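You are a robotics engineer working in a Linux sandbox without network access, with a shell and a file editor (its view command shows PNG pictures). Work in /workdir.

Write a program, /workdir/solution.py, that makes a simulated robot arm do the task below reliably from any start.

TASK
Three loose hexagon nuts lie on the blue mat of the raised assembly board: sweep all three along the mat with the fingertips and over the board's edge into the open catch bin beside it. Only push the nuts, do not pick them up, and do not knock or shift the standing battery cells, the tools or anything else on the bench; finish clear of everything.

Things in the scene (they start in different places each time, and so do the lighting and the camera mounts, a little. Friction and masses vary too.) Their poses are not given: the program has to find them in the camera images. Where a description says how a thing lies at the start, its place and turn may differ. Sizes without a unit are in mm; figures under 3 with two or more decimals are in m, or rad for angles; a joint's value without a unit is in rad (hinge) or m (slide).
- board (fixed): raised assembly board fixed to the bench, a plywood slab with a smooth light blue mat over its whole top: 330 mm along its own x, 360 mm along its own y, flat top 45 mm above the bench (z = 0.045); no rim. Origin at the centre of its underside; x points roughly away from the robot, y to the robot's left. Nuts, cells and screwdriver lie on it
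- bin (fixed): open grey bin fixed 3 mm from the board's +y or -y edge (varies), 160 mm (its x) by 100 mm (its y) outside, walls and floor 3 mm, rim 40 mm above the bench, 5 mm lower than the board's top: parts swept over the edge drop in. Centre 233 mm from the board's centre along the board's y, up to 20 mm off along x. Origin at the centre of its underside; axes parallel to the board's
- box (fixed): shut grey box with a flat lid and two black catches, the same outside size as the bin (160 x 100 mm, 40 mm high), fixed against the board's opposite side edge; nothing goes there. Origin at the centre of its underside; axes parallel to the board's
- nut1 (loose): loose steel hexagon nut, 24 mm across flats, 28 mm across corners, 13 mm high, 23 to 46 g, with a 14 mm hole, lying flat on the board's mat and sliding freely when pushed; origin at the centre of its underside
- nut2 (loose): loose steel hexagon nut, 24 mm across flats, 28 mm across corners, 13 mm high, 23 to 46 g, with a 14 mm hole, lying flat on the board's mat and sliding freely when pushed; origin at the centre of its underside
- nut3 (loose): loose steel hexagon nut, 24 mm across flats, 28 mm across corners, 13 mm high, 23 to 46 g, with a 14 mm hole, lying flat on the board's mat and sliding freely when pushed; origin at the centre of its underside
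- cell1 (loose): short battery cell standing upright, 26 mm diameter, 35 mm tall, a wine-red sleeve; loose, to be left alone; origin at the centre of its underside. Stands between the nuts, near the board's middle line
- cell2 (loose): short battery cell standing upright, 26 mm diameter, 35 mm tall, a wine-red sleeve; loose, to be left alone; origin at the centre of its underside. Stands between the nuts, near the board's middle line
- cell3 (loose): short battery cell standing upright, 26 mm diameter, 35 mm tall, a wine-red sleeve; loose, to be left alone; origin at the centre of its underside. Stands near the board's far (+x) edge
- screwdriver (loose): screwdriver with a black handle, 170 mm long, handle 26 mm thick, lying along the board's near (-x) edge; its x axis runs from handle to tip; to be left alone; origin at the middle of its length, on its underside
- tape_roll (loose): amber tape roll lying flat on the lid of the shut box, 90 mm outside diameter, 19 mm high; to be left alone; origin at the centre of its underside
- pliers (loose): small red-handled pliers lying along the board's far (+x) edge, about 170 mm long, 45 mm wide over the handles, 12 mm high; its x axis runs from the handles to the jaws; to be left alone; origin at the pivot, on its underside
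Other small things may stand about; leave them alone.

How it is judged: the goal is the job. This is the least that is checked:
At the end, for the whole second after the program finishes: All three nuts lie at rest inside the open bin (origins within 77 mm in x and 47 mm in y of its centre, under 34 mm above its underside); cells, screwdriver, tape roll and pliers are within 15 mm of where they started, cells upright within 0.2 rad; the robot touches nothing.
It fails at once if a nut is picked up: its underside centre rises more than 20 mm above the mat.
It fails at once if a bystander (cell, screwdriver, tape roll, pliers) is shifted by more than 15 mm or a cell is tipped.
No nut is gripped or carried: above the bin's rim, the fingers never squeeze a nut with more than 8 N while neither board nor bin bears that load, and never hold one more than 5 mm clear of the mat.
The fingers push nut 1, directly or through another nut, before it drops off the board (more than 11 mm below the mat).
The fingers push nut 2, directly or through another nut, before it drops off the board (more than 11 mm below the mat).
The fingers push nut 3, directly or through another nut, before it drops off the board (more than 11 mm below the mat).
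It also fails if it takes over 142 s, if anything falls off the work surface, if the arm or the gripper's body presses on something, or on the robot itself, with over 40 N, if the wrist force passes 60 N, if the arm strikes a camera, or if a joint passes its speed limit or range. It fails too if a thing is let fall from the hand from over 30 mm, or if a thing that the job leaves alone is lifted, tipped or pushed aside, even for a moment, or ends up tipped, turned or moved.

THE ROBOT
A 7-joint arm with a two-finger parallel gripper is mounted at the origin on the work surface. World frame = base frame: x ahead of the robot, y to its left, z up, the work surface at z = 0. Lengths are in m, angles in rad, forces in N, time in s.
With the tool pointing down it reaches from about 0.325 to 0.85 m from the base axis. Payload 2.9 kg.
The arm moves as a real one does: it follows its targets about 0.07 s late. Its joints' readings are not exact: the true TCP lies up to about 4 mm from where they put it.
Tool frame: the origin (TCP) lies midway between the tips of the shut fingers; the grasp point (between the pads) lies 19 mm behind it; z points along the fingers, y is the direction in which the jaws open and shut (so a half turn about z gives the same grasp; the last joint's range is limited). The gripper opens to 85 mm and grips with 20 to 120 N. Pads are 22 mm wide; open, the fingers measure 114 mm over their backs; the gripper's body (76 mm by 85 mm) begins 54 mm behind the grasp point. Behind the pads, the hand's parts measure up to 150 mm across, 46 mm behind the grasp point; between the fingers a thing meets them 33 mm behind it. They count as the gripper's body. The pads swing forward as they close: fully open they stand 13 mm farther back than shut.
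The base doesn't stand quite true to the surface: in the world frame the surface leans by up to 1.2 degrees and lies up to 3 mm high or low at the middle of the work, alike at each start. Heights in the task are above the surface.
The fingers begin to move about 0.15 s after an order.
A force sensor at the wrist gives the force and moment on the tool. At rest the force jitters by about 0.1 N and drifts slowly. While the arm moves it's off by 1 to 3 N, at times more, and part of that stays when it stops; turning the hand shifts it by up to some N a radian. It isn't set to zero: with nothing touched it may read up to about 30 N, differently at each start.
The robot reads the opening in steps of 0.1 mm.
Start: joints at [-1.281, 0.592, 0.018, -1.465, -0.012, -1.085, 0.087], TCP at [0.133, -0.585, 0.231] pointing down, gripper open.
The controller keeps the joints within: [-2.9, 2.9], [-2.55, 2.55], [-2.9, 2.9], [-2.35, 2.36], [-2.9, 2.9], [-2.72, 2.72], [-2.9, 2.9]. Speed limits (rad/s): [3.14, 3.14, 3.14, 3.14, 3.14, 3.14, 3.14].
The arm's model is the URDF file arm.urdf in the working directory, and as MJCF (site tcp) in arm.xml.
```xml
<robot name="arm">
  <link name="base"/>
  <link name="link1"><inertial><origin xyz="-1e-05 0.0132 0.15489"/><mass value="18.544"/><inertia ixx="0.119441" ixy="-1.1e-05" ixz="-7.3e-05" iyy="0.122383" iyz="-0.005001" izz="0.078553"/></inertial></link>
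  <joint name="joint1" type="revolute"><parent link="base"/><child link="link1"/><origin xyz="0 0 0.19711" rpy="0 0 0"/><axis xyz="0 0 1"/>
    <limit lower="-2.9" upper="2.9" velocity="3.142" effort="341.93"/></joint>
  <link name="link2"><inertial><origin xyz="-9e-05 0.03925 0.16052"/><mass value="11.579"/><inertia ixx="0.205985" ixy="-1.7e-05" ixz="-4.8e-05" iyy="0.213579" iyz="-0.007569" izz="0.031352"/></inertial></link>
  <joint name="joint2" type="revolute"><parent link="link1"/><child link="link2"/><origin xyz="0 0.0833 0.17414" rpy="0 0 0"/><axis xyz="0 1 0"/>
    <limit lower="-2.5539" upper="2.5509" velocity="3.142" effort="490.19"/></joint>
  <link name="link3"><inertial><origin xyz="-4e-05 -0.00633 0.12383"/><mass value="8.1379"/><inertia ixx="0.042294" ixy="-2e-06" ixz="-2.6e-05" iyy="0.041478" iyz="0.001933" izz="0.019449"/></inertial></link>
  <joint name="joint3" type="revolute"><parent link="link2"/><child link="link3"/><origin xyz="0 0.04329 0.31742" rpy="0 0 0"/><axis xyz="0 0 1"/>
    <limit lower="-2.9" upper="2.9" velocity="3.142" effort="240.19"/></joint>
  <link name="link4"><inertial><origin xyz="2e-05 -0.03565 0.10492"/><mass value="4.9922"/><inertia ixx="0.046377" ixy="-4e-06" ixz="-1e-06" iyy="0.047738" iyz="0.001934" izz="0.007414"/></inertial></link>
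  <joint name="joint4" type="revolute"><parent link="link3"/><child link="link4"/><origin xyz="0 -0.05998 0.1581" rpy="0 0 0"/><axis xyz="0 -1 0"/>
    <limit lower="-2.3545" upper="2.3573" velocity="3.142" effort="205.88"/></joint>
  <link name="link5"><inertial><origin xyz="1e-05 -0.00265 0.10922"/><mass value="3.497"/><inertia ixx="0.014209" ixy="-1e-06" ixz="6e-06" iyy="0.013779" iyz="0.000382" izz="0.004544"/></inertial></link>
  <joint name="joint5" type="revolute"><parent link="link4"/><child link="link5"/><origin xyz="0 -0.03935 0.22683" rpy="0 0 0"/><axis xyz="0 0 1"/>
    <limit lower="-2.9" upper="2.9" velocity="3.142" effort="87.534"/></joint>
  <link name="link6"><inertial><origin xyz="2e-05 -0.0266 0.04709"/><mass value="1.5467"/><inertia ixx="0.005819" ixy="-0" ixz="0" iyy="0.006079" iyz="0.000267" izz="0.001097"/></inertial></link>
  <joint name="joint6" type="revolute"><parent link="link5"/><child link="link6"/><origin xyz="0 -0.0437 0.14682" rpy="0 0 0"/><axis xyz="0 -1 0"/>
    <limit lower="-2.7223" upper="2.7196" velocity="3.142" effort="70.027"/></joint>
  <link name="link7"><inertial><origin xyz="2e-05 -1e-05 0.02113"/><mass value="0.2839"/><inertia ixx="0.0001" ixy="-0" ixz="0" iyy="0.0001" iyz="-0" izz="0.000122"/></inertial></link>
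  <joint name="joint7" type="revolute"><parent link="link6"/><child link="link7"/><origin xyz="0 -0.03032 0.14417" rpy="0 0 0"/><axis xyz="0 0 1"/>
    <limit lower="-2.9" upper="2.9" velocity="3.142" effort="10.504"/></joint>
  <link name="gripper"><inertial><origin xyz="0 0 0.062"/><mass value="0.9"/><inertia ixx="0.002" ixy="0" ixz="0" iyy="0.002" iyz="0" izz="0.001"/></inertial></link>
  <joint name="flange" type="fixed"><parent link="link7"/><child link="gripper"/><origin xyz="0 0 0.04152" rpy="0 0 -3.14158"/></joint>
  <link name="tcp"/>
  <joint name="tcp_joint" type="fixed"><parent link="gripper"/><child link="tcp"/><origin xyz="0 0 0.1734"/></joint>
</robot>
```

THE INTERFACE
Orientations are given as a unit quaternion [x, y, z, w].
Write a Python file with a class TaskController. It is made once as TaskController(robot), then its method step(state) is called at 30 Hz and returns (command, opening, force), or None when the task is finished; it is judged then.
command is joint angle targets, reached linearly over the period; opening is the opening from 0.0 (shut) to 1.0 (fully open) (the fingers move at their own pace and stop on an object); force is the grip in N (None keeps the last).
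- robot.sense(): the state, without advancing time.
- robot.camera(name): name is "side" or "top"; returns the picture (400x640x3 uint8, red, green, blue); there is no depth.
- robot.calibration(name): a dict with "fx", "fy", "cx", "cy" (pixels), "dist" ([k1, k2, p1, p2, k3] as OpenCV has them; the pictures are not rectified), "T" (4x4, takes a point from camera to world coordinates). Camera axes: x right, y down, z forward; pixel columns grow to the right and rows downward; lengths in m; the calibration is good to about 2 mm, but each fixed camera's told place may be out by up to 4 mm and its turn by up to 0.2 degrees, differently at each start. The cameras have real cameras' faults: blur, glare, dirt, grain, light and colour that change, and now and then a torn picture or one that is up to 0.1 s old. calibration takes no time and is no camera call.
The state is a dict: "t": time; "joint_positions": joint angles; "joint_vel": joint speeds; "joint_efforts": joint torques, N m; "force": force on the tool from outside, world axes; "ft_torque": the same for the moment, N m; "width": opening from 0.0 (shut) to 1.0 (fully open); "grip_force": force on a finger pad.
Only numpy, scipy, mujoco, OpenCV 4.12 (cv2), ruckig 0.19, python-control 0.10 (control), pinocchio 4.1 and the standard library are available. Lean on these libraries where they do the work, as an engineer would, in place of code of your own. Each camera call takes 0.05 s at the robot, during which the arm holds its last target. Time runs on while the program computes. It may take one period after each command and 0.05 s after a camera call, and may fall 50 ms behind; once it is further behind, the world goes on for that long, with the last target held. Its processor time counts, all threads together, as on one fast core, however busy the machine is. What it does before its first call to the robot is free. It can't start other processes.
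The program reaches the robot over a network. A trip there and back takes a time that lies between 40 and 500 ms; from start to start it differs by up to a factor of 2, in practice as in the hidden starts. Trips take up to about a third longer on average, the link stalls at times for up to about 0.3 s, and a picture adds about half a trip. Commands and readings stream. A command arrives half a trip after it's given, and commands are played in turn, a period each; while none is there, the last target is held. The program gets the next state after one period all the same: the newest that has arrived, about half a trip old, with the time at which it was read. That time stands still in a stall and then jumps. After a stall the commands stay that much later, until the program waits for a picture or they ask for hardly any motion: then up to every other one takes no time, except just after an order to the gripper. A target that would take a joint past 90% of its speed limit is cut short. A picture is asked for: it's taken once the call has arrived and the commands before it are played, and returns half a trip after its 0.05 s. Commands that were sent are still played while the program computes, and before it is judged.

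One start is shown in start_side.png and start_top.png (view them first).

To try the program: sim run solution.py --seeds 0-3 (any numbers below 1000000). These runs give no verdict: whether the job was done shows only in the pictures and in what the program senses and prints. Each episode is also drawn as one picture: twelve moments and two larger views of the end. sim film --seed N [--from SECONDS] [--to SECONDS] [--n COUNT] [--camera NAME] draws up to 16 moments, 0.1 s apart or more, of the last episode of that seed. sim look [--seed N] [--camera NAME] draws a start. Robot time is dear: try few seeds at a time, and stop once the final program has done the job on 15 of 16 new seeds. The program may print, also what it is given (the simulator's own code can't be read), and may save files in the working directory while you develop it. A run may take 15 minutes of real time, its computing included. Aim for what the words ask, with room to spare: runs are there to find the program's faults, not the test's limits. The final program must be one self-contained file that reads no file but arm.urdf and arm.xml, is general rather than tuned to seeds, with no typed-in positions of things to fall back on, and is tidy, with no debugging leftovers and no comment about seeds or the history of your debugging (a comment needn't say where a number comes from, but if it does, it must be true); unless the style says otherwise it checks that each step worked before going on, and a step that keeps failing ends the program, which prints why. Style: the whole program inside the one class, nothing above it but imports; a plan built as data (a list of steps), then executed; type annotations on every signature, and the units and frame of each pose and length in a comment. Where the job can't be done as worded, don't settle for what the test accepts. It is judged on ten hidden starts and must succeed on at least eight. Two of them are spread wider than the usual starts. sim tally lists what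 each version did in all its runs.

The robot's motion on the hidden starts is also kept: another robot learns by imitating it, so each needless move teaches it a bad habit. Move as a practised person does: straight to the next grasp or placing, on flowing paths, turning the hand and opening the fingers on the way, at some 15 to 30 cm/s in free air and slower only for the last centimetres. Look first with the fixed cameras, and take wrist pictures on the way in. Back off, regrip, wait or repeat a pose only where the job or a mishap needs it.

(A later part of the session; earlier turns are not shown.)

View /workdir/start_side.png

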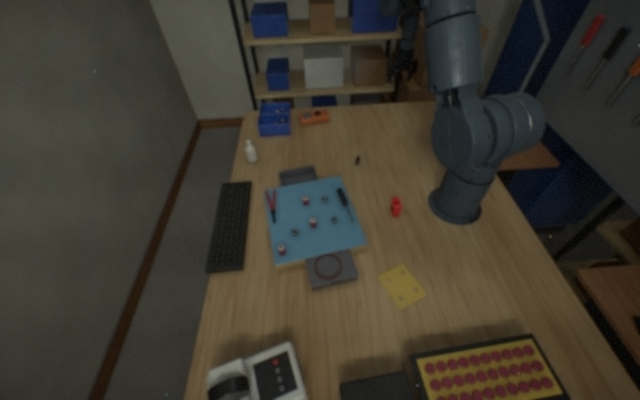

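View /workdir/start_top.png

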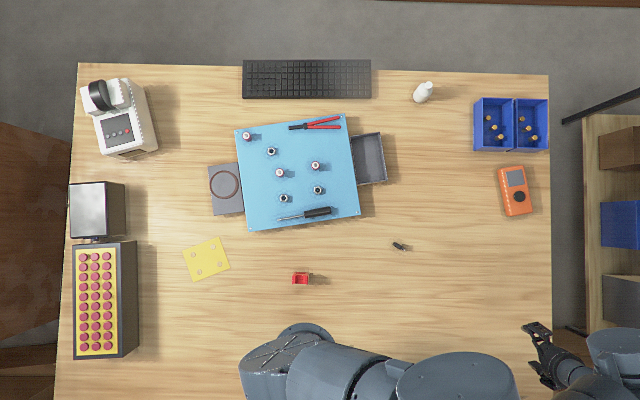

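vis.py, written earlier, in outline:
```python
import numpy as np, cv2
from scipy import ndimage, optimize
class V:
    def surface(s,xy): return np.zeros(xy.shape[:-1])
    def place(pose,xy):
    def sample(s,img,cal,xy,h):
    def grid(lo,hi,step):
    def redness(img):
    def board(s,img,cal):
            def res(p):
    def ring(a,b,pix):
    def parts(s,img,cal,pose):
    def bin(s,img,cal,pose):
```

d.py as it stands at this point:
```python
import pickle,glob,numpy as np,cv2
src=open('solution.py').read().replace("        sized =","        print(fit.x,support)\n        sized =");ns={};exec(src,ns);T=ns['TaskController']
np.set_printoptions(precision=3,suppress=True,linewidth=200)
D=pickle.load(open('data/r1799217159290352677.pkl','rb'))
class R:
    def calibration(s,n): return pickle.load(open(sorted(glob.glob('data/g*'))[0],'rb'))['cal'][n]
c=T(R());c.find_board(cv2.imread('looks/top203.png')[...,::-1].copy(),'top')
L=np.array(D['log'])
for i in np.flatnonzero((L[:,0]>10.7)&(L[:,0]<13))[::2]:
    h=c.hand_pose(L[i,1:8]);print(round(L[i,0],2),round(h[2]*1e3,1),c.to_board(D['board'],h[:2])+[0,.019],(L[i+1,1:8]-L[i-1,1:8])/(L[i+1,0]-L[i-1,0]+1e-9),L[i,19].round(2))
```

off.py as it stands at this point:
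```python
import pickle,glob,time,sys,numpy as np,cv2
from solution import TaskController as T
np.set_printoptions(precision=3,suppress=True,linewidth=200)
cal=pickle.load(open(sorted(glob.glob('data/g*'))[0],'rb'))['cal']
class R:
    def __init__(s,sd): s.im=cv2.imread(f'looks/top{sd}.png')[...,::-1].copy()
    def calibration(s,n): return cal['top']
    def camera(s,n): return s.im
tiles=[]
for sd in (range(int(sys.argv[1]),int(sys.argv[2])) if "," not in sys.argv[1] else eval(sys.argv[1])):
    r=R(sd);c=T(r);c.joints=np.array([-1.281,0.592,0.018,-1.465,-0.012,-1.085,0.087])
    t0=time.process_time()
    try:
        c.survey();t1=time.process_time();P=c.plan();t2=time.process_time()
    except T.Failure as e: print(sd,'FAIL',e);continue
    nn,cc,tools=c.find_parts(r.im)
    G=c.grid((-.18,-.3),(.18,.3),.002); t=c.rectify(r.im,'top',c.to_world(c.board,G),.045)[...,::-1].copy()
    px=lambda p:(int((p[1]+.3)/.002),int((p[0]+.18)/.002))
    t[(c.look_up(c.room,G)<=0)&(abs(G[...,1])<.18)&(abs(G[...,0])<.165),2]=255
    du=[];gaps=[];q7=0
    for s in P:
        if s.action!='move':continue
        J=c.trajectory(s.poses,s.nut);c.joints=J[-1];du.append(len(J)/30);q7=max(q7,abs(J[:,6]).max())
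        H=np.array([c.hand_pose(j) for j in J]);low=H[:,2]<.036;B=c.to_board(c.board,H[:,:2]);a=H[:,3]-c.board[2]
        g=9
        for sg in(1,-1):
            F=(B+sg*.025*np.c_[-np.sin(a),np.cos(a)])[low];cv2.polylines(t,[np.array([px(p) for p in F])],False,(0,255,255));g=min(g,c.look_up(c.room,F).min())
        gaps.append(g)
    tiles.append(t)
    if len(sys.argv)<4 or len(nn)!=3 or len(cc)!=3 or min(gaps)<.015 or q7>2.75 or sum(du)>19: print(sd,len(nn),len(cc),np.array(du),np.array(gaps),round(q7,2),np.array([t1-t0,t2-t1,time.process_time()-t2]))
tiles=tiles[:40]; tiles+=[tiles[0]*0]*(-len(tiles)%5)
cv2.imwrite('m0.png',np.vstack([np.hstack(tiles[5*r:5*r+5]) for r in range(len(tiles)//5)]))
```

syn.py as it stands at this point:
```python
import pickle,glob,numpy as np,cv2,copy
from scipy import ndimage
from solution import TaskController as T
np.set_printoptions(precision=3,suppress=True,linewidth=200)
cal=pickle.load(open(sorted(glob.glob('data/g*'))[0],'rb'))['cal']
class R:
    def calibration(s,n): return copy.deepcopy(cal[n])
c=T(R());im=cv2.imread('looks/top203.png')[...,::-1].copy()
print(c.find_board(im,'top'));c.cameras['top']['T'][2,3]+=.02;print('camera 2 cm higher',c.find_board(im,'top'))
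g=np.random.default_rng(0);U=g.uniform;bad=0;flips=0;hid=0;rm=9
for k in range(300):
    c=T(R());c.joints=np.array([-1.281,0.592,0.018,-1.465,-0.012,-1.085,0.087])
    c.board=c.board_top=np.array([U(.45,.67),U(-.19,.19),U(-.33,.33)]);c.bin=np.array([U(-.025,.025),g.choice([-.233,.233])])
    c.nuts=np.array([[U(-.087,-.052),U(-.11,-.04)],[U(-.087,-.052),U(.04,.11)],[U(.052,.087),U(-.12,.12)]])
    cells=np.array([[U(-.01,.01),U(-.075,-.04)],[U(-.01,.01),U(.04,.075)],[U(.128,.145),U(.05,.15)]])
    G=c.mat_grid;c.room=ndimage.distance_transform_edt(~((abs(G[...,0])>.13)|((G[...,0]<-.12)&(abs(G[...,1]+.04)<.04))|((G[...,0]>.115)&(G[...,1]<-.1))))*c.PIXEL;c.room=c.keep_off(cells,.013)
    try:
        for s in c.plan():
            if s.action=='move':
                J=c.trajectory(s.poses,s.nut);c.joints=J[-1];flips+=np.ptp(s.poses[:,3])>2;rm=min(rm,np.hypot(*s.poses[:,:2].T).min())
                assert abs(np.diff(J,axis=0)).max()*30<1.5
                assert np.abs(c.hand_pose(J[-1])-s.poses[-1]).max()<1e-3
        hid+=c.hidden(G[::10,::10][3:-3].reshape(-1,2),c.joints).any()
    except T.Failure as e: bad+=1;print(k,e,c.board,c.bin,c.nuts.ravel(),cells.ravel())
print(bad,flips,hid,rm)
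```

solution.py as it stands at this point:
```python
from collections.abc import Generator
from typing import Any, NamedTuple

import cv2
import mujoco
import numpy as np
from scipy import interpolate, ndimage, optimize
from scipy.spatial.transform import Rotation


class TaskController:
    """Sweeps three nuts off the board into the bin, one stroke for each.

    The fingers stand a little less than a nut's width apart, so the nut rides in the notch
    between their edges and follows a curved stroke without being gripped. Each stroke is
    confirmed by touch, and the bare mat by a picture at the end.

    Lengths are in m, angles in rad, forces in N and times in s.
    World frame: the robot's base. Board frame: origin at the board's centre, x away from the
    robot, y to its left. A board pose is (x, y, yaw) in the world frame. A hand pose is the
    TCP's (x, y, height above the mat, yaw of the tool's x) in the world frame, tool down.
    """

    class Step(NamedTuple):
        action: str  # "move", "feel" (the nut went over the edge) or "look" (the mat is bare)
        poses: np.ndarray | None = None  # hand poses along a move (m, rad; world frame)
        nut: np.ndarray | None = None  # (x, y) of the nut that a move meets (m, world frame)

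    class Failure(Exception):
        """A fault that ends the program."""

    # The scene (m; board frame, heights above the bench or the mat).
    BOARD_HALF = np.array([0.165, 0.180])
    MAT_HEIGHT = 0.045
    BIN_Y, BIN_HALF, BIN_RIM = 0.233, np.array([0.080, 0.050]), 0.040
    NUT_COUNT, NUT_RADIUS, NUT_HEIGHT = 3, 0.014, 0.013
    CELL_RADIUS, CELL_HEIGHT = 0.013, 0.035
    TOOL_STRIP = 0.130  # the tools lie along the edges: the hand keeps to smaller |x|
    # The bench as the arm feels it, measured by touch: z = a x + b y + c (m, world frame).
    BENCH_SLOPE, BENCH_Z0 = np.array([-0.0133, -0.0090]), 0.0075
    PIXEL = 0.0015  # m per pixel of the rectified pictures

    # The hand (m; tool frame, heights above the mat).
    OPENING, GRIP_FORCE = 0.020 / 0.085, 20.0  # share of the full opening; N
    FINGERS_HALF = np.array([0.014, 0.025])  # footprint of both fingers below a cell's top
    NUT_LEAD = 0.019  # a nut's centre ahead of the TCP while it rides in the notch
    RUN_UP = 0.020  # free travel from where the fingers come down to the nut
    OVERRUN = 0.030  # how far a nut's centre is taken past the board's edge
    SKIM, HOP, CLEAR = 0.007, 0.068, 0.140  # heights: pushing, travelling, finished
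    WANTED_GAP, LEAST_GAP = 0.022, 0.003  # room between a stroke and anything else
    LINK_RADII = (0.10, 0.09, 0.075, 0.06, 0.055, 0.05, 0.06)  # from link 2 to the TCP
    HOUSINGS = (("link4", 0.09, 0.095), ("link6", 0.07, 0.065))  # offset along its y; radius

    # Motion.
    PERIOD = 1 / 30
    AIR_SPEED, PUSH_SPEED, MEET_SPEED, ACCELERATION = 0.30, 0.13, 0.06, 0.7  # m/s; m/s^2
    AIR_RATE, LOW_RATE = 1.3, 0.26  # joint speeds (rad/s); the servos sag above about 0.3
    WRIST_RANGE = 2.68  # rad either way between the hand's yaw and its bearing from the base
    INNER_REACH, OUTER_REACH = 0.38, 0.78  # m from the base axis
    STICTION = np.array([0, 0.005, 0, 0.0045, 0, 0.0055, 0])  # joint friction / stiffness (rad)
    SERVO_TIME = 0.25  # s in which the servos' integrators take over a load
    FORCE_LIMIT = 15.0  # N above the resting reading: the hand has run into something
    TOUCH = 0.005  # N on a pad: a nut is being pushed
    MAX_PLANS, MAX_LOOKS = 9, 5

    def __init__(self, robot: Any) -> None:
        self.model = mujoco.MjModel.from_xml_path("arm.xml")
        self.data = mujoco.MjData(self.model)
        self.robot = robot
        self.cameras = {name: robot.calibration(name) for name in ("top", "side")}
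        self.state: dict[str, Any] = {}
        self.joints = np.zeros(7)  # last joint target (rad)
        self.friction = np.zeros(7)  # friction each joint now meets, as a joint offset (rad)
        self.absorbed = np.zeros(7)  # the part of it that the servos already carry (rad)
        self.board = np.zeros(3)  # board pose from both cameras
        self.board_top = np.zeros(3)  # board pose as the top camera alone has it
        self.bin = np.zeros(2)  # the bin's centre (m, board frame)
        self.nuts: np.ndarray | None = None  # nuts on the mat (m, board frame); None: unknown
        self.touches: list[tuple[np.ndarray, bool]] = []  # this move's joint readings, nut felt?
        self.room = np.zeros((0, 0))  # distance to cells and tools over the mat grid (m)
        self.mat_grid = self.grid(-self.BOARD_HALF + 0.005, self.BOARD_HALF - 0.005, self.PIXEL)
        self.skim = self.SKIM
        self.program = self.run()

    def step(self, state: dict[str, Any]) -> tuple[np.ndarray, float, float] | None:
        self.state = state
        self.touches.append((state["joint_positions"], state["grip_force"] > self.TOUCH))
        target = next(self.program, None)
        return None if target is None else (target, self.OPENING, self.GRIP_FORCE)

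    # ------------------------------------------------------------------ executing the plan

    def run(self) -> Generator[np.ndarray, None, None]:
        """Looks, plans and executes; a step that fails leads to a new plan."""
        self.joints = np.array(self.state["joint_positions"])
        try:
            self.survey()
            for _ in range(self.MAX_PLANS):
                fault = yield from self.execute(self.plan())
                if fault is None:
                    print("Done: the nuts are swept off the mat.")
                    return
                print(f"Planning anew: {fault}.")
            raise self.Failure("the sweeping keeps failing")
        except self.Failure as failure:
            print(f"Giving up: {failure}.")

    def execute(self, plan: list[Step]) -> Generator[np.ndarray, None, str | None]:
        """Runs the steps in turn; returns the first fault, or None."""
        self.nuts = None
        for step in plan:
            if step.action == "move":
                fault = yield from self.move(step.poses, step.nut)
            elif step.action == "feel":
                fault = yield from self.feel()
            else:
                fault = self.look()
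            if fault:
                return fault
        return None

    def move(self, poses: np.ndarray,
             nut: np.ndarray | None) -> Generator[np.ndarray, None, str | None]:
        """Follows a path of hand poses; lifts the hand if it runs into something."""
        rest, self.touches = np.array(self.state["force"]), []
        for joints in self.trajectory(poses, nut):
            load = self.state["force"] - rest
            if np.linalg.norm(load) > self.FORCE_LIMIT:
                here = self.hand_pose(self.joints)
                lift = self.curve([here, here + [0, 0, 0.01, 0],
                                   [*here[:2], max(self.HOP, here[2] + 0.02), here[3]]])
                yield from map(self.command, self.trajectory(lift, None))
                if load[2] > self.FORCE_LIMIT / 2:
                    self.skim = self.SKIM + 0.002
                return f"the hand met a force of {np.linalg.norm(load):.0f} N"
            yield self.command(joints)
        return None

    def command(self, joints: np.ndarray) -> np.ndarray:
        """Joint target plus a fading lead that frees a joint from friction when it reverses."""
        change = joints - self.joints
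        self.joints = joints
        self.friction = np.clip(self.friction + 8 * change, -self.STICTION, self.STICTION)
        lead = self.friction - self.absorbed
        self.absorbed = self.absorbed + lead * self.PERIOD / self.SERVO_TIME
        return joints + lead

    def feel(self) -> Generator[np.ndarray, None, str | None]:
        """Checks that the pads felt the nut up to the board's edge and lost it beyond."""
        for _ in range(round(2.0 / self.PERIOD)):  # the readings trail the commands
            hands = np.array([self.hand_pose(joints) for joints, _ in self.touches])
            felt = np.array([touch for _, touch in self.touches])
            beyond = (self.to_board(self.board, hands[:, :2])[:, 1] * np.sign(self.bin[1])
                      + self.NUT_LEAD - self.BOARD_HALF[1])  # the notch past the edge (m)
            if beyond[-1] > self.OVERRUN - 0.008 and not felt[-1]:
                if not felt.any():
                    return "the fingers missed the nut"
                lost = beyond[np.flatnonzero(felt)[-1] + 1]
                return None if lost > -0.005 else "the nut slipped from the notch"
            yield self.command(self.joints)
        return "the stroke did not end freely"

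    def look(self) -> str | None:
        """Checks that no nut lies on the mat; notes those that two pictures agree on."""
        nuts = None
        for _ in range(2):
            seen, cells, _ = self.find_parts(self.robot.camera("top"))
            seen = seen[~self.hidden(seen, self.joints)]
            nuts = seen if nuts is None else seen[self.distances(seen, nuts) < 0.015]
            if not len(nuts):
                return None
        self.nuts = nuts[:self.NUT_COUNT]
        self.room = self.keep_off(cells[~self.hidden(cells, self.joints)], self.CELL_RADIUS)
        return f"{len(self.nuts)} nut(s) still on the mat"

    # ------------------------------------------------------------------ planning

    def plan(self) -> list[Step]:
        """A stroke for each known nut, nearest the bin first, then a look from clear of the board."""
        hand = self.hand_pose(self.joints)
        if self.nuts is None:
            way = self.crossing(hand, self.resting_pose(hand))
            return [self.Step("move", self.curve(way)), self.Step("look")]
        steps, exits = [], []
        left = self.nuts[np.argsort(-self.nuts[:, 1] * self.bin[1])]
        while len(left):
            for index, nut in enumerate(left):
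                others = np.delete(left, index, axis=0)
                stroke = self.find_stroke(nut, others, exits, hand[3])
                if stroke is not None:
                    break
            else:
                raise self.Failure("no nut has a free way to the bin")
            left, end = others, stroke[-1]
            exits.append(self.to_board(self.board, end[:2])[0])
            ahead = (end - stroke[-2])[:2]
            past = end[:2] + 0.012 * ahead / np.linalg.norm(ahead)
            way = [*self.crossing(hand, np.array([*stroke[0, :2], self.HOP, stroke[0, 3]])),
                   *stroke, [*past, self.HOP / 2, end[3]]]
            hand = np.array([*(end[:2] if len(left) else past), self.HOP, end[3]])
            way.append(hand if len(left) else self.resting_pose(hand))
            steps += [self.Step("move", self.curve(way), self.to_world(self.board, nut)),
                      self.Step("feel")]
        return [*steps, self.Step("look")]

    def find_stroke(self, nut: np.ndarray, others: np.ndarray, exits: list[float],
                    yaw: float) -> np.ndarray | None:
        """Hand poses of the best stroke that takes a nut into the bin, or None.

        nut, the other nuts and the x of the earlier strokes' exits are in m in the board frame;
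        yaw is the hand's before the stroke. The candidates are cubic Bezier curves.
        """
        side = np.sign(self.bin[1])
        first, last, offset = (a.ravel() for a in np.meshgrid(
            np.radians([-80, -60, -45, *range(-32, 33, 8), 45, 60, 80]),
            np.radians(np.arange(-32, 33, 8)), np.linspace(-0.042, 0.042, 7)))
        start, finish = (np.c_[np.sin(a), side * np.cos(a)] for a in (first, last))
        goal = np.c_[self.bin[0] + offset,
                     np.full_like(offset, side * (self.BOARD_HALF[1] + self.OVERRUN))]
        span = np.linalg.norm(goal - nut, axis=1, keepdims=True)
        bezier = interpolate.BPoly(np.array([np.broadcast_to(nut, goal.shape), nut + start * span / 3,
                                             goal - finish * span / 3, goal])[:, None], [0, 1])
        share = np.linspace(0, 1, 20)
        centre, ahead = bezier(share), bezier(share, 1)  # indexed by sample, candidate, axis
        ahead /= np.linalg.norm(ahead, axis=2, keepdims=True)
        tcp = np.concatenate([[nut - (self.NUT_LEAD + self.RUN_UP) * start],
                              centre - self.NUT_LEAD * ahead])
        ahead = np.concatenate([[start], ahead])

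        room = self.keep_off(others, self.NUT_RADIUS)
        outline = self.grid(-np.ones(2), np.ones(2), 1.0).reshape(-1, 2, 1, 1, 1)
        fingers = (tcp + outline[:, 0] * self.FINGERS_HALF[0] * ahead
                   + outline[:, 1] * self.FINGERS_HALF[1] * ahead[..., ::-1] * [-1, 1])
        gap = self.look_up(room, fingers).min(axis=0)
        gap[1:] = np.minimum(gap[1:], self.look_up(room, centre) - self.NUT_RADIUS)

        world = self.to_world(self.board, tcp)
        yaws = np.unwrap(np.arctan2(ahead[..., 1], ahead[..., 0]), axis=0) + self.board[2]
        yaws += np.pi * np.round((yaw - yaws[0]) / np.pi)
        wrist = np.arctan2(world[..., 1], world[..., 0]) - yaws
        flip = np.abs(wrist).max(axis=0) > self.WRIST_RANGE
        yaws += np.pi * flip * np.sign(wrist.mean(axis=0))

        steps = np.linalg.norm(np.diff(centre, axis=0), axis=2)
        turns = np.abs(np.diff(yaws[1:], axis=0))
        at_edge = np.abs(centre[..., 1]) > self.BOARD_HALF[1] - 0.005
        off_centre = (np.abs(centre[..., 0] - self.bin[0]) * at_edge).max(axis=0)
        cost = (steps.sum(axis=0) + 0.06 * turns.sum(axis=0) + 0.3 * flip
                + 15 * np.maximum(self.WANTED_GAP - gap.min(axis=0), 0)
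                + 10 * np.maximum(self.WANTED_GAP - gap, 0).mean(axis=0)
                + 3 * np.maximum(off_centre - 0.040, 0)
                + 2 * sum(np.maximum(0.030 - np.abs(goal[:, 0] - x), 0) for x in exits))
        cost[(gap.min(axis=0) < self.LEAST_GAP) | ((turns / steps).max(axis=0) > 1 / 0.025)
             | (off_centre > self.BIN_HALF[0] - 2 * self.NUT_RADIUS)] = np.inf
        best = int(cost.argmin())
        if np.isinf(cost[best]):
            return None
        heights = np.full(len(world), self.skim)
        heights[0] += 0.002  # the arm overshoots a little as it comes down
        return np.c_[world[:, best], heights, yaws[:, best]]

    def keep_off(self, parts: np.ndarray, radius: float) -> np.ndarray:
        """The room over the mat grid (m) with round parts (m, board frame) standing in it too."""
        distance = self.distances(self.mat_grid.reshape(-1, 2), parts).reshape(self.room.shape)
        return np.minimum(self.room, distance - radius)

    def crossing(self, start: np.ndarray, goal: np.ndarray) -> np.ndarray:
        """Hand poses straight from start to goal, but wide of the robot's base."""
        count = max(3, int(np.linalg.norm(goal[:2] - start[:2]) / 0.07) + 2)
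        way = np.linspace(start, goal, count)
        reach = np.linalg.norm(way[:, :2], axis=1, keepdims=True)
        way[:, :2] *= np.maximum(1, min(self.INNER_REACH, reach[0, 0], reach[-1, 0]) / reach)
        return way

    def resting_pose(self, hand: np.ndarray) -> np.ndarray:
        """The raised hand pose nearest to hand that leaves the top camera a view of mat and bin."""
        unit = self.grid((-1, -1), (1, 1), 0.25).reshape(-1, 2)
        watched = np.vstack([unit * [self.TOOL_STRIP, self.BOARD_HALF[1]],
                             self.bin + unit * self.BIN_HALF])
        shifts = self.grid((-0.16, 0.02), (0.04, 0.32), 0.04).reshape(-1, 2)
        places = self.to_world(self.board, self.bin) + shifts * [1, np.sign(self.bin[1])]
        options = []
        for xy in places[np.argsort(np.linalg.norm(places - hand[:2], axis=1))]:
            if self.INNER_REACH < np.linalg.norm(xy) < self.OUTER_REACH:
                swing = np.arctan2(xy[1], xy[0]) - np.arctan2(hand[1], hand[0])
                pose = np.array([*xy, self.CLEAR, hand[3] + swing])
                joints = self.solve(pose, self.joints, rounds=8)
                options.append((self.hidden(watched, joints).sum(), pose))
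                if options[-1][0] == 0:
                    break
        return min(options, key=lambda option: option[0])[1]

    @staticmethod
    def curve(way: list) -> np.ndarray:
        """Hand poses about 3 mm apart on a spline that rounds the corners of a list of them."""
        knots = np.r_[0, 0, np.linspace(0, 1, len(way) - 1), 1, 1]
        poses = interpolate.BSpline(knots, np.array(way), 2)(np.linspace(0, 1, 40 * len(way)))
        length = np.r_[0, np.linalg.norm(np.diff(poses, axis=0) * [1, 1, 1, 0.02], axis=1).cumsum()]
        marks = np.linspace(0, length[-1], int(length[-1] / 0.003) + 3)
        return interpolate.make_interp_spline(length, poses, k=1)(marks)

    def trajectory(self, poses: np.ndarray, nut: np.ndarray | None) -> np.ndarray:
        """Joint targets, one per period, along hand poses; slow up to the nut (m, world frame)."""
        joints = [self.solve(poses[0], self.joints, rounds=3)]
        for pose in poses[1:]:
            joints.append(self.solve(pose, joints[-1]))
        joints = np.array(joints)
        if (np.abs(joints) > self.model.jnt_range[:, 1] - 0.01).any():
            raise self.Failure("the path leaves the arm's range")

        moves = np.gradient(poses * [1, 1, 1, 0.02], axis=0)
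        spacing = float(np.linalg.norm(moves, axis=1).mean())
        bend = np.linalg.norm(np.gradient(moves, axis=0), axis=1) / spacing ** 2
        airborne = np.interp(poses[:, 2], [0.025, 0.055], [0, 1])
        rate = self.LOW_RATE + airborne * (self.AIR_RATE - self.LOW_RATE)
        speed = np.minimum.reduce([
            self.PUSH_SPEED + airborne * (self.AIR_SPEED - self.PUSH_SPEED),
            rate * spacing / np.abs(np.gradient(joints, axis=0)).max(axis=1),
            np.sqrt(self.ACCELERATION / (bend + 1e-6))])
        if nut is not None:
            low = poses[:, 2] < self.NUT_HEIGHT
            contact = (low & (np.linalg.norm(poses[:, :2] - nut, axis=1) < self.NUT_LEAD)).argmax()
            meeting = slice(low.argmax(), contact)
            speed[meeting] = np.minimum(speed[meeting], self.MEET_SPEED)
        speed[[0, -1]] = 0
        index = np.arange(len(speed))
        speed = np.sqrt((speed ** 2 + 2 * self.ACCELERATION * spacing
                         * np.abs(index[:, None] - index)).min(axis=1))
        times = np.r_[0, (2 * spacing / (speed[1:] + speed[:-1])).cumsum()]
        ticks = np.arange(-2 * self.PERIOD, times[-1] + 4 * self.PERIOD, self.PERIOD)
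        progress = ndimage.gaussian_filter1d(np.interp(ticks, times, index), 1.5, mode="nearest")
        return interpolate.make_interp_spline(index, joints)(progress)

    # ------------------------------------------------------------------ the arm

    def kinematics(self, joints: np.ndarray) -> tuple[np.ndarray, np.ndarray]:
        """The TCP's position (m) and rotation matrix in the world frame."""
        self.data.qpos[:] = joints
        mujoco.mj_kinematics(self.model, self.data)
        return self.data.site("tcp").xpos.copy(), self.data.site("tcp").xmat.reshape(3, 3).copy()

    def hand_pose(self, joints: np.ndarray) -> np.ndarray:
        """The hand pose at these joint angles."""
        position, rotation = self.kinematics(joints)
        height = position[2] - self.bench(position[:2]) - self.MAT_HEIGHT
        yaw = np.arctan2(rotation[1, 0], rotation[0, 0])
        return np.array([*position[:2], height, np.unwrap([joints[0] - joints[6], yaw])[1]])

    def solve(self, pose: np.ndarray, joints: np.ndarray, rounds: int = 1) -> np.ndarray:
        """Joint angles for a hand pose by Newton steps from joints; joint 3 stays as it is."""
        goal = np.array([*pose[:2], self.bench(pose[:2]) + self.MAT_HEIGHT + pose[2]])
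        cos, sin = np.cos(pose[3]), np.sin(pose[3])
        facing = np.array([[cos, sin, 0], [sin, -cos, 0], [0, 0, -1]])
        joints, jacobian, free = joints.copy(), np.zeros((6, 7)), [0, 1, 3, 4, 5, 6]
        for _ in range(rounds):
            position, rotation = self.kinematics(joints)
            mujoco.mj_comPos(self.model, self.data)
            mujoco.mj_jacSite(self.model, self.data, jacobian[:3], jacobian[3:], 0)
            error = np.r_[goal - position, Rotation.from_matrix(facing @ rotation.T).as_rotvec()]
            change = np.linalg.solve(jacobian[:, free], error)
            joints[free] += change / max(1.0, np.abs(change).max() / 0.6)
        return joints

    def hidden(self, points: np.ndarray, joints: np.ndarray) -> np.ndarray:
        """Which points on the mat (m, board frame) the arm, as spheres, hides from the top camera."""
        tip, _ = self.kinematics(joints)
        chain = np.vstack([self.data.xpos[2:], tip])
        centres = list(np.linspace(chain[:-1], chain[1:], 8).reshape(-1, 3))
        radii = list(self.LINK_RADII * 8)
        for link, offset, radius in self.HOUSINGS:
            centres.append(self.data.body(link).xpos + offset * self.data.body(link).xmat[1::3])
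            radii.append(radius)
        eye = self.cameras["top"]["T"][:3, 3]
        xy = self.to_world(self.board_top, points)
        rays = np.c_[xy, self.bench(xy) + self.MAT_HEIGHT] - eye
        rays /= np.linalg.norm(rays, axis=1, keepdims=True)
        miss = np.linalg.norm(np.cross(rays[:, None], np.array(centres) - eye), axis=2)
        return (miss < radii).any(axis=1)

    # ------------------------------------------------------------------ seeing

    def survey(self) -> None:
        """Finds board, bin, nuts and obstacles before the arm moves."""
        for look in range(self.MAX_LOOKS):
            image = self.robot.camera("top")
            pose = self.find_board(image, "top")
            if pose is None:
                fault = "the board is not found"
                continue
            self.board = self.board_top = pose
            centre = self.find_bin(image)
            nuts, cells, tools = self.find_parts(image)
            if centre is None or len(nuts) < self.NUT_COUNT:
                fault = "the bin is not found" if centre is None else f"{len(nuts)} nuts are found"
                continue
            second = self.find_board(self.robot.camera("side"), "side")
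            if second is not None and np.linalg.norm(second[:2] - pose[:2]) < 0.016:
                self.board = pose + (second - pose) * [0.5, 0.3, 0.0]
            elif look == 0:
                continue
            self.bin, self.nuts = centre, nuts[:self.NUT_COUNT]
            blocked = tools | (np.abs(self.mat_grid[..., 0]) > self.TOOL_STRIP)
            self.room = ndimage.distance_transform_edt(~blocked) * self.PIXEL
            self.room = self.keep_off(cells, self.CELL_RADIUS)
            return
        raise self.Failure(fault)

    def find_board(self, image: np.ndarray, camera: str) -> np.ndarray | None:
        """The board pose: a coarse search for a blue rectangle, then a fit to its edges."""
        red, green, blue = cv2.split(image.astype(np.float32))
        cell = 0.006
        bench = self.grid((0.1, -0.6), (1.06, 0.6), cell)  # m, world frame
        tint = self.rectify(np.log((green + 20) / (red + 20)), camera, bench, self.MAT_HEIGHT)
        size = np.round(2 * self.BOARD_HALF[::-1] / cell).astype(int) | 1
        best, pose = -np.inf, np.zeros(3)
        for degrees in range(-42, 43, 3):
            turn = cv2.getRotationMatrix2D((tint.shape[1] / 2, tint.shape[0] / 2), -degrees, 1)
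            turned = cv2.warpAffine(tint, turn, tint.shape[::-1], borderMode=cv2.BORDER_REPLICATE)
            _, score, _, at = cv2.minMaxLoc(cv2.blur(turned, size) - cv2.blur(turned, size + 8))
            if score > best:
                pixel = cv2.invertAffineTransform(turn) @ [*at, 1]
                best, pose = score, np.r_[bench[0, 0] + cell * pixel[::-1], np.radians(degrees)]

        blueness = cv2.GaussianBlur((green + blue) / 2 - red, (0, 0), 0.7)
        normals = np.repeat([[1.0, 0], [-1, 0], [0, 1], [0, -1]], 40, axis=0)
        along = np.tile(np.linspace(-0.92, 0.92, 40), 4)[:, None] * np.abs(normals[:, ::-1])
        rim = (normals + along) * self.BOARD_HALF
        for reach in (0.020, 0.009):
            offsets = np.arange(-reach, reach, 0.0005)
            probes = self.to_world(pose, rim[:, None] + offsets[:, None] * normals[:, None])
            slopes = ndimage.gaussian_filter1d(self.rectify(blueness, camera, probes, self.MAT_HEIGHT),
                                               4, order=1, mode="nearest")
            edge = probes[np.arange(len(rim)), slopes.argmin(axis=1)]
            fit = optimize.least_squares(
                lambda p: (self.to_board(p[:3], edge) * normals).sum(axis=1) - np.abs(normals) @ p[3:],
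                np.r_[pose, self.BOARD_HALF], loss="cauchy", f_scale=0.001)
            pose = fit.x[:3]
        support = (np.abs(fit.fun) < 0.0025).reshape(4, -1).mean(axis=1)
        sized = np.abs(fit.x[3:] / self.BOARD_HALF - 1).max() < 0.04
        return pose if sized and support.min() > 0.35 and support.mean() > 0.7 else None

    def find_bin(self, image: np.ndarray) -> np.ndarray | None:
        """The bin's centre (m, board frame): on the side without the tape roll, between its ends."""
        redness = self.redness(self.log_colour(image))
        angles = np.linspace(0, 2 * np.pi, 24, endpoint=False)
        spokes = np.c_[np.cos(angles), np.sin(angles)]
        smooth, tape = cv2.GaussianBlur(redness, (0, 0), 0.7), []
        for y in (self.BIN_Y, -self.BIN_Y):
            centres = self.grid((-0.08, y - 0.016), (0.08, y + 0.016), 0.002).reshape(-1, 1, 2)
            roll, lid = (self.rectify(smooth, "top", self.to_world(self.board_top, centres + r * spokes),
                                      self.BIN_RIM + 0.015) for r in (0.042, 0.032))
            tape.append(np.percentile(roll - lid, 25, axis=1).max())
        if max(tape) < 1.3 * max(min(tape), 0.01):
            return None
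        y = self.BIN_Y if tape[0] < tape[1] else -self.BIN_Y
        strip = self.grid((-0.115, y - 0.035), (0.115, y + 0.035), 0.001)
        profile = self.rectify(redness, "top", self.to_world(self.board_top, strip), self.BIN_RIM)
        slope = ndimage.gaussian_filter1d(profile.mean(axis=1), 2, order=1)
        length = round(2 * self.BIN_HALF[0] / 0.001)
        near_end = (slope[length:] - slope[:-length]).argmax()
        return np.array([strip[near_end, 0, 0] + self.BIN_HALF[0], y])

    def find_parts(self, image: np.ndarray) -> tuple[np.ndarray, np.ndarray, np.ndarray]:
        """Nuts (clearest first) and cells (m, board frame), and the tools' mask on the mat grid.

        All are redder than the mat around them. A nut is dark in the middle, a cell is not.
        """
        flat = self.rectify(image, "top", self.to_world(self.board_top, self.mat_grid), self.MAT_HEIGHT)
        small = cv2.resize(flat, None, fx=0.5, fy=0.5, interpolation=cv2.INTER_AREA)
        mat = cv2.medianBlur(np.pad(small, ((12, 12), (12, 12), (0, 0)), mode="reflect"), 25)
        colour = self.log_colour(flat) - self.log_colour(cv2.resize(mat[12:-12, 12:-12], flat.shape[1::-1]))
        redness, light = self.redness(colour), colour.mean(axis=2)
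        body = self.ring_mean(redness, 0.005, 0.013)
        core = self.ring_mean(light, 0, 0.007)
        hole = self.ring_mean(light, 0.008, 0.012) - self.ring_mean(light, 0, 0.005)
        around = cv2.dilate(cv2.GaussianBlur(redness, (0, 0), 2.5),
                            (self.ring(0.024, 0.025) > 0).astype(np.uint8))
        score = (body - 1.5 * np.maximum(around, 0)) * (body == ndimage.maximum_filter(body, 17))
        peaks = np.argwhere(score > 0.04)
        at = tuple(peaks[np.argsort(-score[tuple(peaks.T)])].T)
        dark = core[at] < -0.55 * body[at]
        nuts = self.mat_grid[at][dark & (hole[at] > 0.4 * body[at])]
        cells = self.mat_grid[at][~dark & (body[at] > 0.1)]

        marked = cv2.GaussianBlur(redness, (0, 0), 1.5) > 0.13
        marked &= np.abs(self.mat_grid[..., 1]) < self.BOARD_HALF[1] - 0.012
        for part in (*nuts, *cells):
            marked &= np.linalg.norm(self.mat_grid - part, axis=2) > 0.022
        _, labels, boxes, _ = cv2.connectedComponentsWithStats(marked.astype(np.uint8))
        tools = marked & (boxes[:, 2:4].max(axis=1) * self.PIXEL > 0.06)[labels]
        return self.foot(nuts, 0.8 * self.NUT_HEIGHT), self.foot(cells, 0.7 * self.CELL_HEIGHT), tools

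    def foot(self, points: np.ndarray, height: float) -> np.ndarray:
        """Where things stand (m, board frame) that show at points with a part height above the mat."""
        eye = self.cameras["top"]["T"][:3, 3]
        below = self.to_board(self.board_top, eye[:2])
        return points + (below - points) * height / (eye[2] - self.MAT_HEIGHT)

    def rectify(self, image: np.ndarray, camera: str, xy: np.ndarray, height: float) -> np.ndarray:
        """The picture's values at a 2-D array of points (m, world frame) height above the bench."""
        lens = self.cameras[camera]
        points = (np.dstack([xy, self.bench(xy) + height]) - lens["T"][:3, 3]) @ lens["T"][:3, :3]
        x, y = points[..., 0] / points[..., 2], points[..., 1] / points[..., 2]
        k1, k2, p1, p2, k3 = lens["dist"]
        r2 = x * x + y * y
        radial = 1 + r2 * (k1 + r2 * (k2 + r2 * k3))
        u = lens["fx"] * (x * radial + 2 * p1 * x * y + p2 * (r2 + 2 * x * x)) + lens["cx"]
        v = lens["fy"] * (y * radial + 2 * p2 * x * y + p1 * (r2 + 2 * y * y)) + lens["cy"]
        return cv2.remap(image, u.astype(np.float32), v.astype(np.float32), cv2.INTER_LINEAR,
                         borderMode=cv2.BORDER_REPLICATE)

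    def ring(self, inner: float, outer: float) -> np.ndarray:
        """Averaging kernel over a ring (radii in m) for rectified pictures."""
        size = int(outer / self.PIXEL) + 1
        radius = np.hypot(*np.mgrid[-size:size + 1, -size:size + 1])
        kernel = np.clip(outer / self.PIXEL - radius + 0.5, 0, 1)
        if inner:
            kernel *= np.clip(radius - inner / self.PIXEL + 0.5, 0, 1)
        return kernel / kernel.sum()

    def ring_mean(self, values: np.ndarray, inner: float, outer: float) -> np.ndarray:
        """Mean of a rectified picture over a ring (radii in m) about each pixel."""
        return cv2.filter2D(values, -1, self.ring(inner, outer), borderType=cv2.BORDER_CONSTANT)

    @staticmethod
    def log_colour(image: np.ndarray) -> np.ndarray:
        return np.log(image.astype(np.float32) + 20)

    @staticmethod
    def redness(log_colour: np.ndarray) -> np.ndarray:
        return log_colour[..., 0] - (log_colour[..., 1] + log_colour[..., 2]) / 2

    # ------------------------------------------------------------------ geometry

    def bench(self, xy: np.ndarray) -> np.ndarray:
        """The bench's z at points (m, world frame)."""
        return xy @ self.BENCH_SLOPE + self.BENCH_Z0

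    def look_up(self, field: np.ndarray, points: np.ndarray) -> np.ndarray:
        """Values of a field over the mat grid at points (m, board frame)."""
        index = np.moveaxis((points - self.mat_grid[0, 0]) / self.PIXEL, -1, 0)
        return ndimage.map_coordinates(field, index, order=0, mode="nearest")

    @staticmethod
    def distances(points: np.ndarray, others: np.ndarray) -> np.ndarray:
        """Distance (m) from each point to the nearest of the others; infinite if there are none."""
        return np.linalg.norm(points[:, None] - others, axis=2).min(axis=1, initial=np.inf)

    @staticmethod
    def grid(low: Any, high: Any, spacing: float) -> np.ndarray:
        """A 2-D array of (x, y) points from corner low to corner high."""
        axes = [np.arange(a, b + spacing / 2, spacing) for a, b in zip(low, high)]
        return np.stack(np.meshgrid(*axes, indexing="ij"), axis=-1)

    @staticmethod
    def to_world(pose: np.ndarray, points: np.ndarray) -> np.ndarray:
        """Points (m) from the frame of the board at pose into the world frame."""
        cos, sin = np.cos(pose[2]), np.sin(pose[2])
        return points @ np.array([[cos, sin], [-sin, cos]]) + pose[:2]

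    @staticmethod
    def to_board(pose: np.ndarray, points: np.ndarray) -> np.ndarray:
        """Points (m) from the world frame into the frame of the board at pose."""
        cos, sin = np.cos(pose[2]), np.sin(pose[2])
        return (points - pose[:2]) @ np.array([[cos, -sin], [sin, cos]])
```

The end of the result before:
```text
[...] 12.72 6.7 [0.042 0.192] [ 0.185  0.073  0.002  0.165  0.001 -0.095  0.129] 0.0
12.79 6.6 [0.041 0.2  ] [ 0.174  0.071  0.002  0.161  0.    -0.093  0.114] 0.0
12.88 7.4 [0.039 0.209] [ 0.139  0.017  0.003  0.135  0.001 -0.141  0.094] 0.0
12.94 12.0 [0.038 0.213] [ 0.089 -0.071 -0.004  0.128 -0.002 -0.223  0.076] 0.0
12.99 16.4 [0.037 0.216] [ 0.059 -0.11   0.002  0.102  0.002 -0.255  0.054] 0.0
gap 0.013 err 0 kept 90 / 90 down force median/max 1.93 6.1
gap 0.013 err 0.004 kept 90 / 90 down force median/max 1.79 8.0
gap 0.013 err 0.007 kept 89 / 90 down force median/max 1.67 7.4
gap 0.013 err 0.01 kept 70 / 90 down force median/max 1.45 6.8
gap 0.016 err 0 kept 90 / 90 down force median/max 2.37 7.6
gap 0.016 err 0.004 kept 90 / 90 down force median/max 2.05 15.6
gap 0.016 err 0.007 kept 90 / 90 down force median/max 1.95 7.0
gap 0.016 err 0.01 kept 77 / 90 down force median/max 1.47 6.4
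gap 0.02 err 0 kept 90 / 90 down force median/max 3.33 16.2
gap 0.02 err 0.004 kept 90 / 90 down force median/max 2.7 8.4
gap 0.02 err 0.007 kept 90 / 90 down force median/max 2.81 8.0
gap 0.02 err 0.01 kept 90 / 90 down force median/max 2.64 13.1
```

```bash
cd /workdir; python - <<'E'
s=open('solution.py').read()
def rep(a,b):
    global s
    assert s.count(a)==1,a
    s=s.replace(a,b)
rep("""    The fingers stand a little less than a nut's width apart, so the nut rides in the notch
    between their edges and follows a curved stroke without being gripped. Each stroke is
    confirmed by touch, and the bare mat by a picture at the end.
""","""    The fingers stand a little less than the length of a nut's flat apart: the nut rides in the
    notch between their edges and follows a curved stroke, but cannot wedge there. Each stroke
    is confirmed by touch, and the bare mat by a picture at the end.
""")
rep("0.020 / 0.085","0.013 / 0.085");rep("[0.014, 0.025]","[0.014, 0.022]");rep("NUT_LEAD = 0.019","NUT_LEAD = 0.022");rep("RUN_UP = 0.020","RUN_UP = 0.018")
rep("0.007, 0.068, 0.140","0.0067, 0.068, 0.140");rep("1.3, 0.26 ","1.3, 0.25 ");rep("WRIST_RANGE = 2.68","WRIST_RANGE = 2.62")
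rep("""        size = np.round(2 * self.BOARD_HALF[::-1]""","""        tint = np.clip(tint - np.median(tint), 0, None)
        tint = np.minimum(tint, np.percentile(tint, 95).astype(np.float32))  # no bluer than the mat
        size = np.round(2 * self.BOARD_HALF[::-1]""")
rep("tint.shape[::-1], borderMode=cv2.BORDER_REPLICATE)","tint.shape[::-1])")
open('solution.py','w').write(s)
E
sed -i 's/sg\*.025/sg*.022/; s/ or sum(du)>19//' off.py; export OMP_NUM_THREADS=1
(for s in $(seq 220 339); do f=$(sim look --seed $s --camera top | awk '{print $2}'); mv $f looks/top$s.png; done)
python syn.py > o1.txt & python off.py 0 80 q > o2.txt & python off.py 100 340 q > o3.txt; wait; cat o[123].txt
python - <<'E'
import pickle,glob,numpy as np,cv2
from solution import TaskController as T
from vis import V
cal=pickle.load(open(sorted(glob.glob('data/g*'))[0],'rb'))['cal']
class R:
    def calibration(s,n): return cal[n]
c=T(R());print('side fits',sum(c.find_board(cv2.imread(f'looks/side{s}.png')[...,::-1].copy(),'side') is not None for s in range(24)))
tiles=[];X=[];N=[]
for sd in [*range(80),*range(100,340)]:
    im=cv2.imread(f'looks/top{sd}.png')[...,::-1].copy();p=c.find_board(im,'top')
    if p is None: continue
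    c.board_top=p;b=c.find_bin(im)
    if b is None: continue
    X.append(b[0]);N+=list(c.find_parts(im)[0])
    t=c.rectify(im,'top',c.to_world(p,c.grid((-.09,-.055),(.09,.055),.002)+b),.04)[...,::-1];tiles.append(t[:91,:56])
N=np.array(N);print(min(X),max(X),abs(N[:,0]).min(),abs(N).max(0),len(tiles))
tiles+=[tiles[0]*0]*(-len(tiles)%32);cv2.imwrite('m0.png',np.vstack([np.hstack(tiles[i:i+32]) for i in range(0,len(tiles),32)]))
E
```

View /workdir/m0.png

```text
[ 0.551  0.055 -0.088]
camera 2 cm higher [ 0.553  0.057 -0.088]
77 the path leaves the arm's range [ 0.451  0.108 -0.325] [0.006 0.233] [-0.066 -0.103 -0.066  0.093  0.071  0.041] [ 0.004 -0.068  0.009  0.051  0.138  0.06 ]
1 7 0 0.35235719262453363
18 3 3 [5.367 3.533 7.733] [0.033 0.034 0.015] 2.71 [0.141 0.074 0.198]
139 3 3 [4.933 3.833 5.567] [0.033 0.03  0.013] 1.92 [0.154 0.094 0.201]
147 3 3 [5.7 5.  8.1] [0.014 0.028 0.021] 2.47 [0.158 0.087 0.233]
164 3 3 [4.833 4.067 6.8  ] [0.033 0.028 0.014] 1.88 [0.104 0.055 0.117]
223 3 3 [5.233 3.567 6.967] [0.031 0.013 0.024] 1.98 [0.088 0.094 0.141]
240 FAIL 2 nuts are found
241 3 2 [5.2   4.3   5.933] [0.027 0.02  0.024] 1.89 [0.107 0.076 0.158]
256 3 3 [6.3 4.4 9.1] [0.015 0.022 0.021] 2.26 [0.099 0.082 0.146]
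298 3 3 [6.    7.4   5.733] [0.027 0.012 0.022] 1.81 [0.142 0.098 0.172]
320 3 2 [6.4   3.433 5.567] [0.024 0.029 0.022] 2.5 [0.12  0.097 0.206]
331 3 3 [6.067 4.767 6.9  ] [0.027 0.012 0.023] 1.84 [0.157 0.095 0.235]
side fits 24
-0.01999999999999999 0.020000000000000046 0.054163396183380924 [0.08080575 0.0999574 ] 320
```

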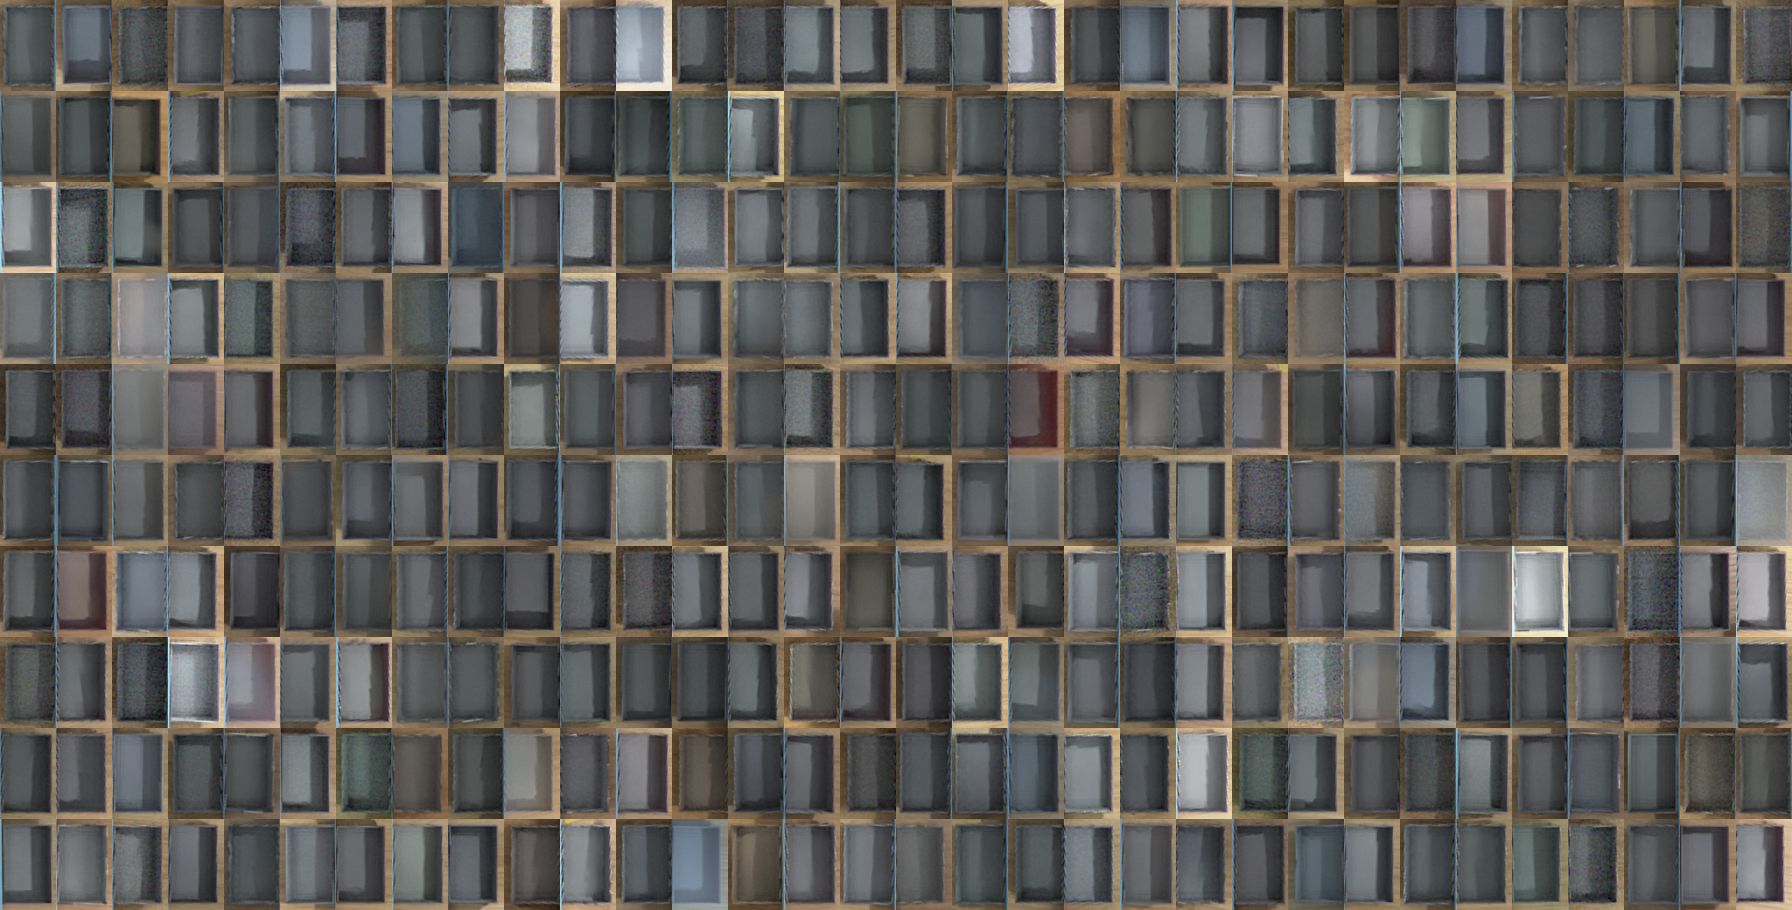

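```bash
cd /workdir; cat > d.py <<'E'
import pickle,glob,numpy as np,cv2
src=open('solution.py').read().replace("        dark =","        print(np.c_[self.mat_grid[at],score[at],body[at],core[at]/body[at],hole[at]/body[at]])\n        dark =").replace("score > 0.04","score > 0.0");ns={};exec(src,ns);T=ns['TaskController']
np.set_printoptions(precision=3,suppress=True,linewidth=200)
class R:
    def calibration(s,n): return pickle.load(open(sorted(glob.glob('data/g*'))[0],'rb'))['cal'][n]
c=T(R());t=[]
for sd in(240,241,320):
    im=cv2.imread(f'looks/top{sd}.png')[...,::-1].copy();c.board_top=c.find_board(im,'top');print(sd);ns['print']=lambda a:print(a[:9]);c.find_parts(im)
    t.append(c.rectify(im,'top',c.to_world(c.board_top,c.grid((-.18,-.2),(.18,.2),.0007)),.045)[...,::-1])
cv2.imwrite('m0.png',np.hstack(t))
E
python d.py; sed 's/for k in range(300)/for k in range(78)/; s/J=c.trajectory(s.poses,s.nut);/J=c.trajectory(s.poses,s.nut) if k<77 else (c.model.jnt_range.__imul__(1.2),c.trajectory(s.poses,s.nut))[1];k==77 and print(J.min(0),J.max(0),abs(J[:,6]).argmax(),len(J));/' syn.py > s2.py; OMP_NUM_THREADS=1 python s2.py
```

View /workdir/m0.png

```text
240
[[ 0.001 -0.046  0.385  0.393  0.121  0.411]
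 [-0.002  0.056  0.383  0.39  -0.06   0.729]
 [ 0.142  0.071  0.36   0.376  0.371  0.113]
 [-0.062  0.056  0.249  0.252 -1.242  1.3  ]
 [-0.062 -0.076  0.238  0.247 -1.498  0.908]
 [ 0.079  0.016  0.197  0.212 -1.465  0.261]
 [-0.159 -0.164  0.023  0.043  0.011 -0.058]
 [ 0.143  0.169  0.005  0.034  0.588 -0.385]
 [-0.16   0.169  0.003  0.038  0.16   0.315]]
241
[[ 0.005 -0.053  0.337  0.441  0.116  0.204]
 [-0.002  0.068  0.262  0.401  0.18   0.141]
 [-0.061 -0.055  0.238  0.28  -2.174  2.154]
 [-0.064  0.071  0.128  0.258 -2.379  2.599]
 [ 0.058  0.013  0.11   0.237 -2.588  2.716]
 [ 0.133  0.101  0.017  0.345  0.1   -0.548]
 [ 0.145  0.169  0.005  0.041  0.07  -0.021]]
320
[[-0.004 -0.052  0.132  0.268  0.068  0.443]
 [-0.074 -0.05   0.129  0.197 -1.693  1.44 ]
 [ 0.062  0.086  0.119  0.178 -1.615  1.614]
 [-0.077  0.088  0.088  0.206 -1.668  1.41 ]
 [ 0.004  0.062  0.08   0.245  0.244  0.073]
 [ 0.134  0.106  0.014  0.217  0.406 -0.566]]
[ 0.551  0.055 -0.088]
camera 2 cm higher [ 0.553  0.057 -0.088]
[-1.281  0.278  0.018 -2.209 -0.026 -1.085 -0.261] [ 0.6    0.805  0.018 -1.465 -0.007 -0.42   0.445] 90 236
[ 0.237  0.637  0.018 -1.817 -0.022 -0.855 -1.119] [ 0.585  0.846  0.018 -1.528 -0.016 -0.591 -0.217] 36 113
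[ 0.105  0.398  0.018 -2.354 -0.038 -0.925 -1.104] [ 0.827  0.772  0.018 -1.528 -0.012 -0.246 -0.553] 49 199
0 3 0 0.34240264464795434
```

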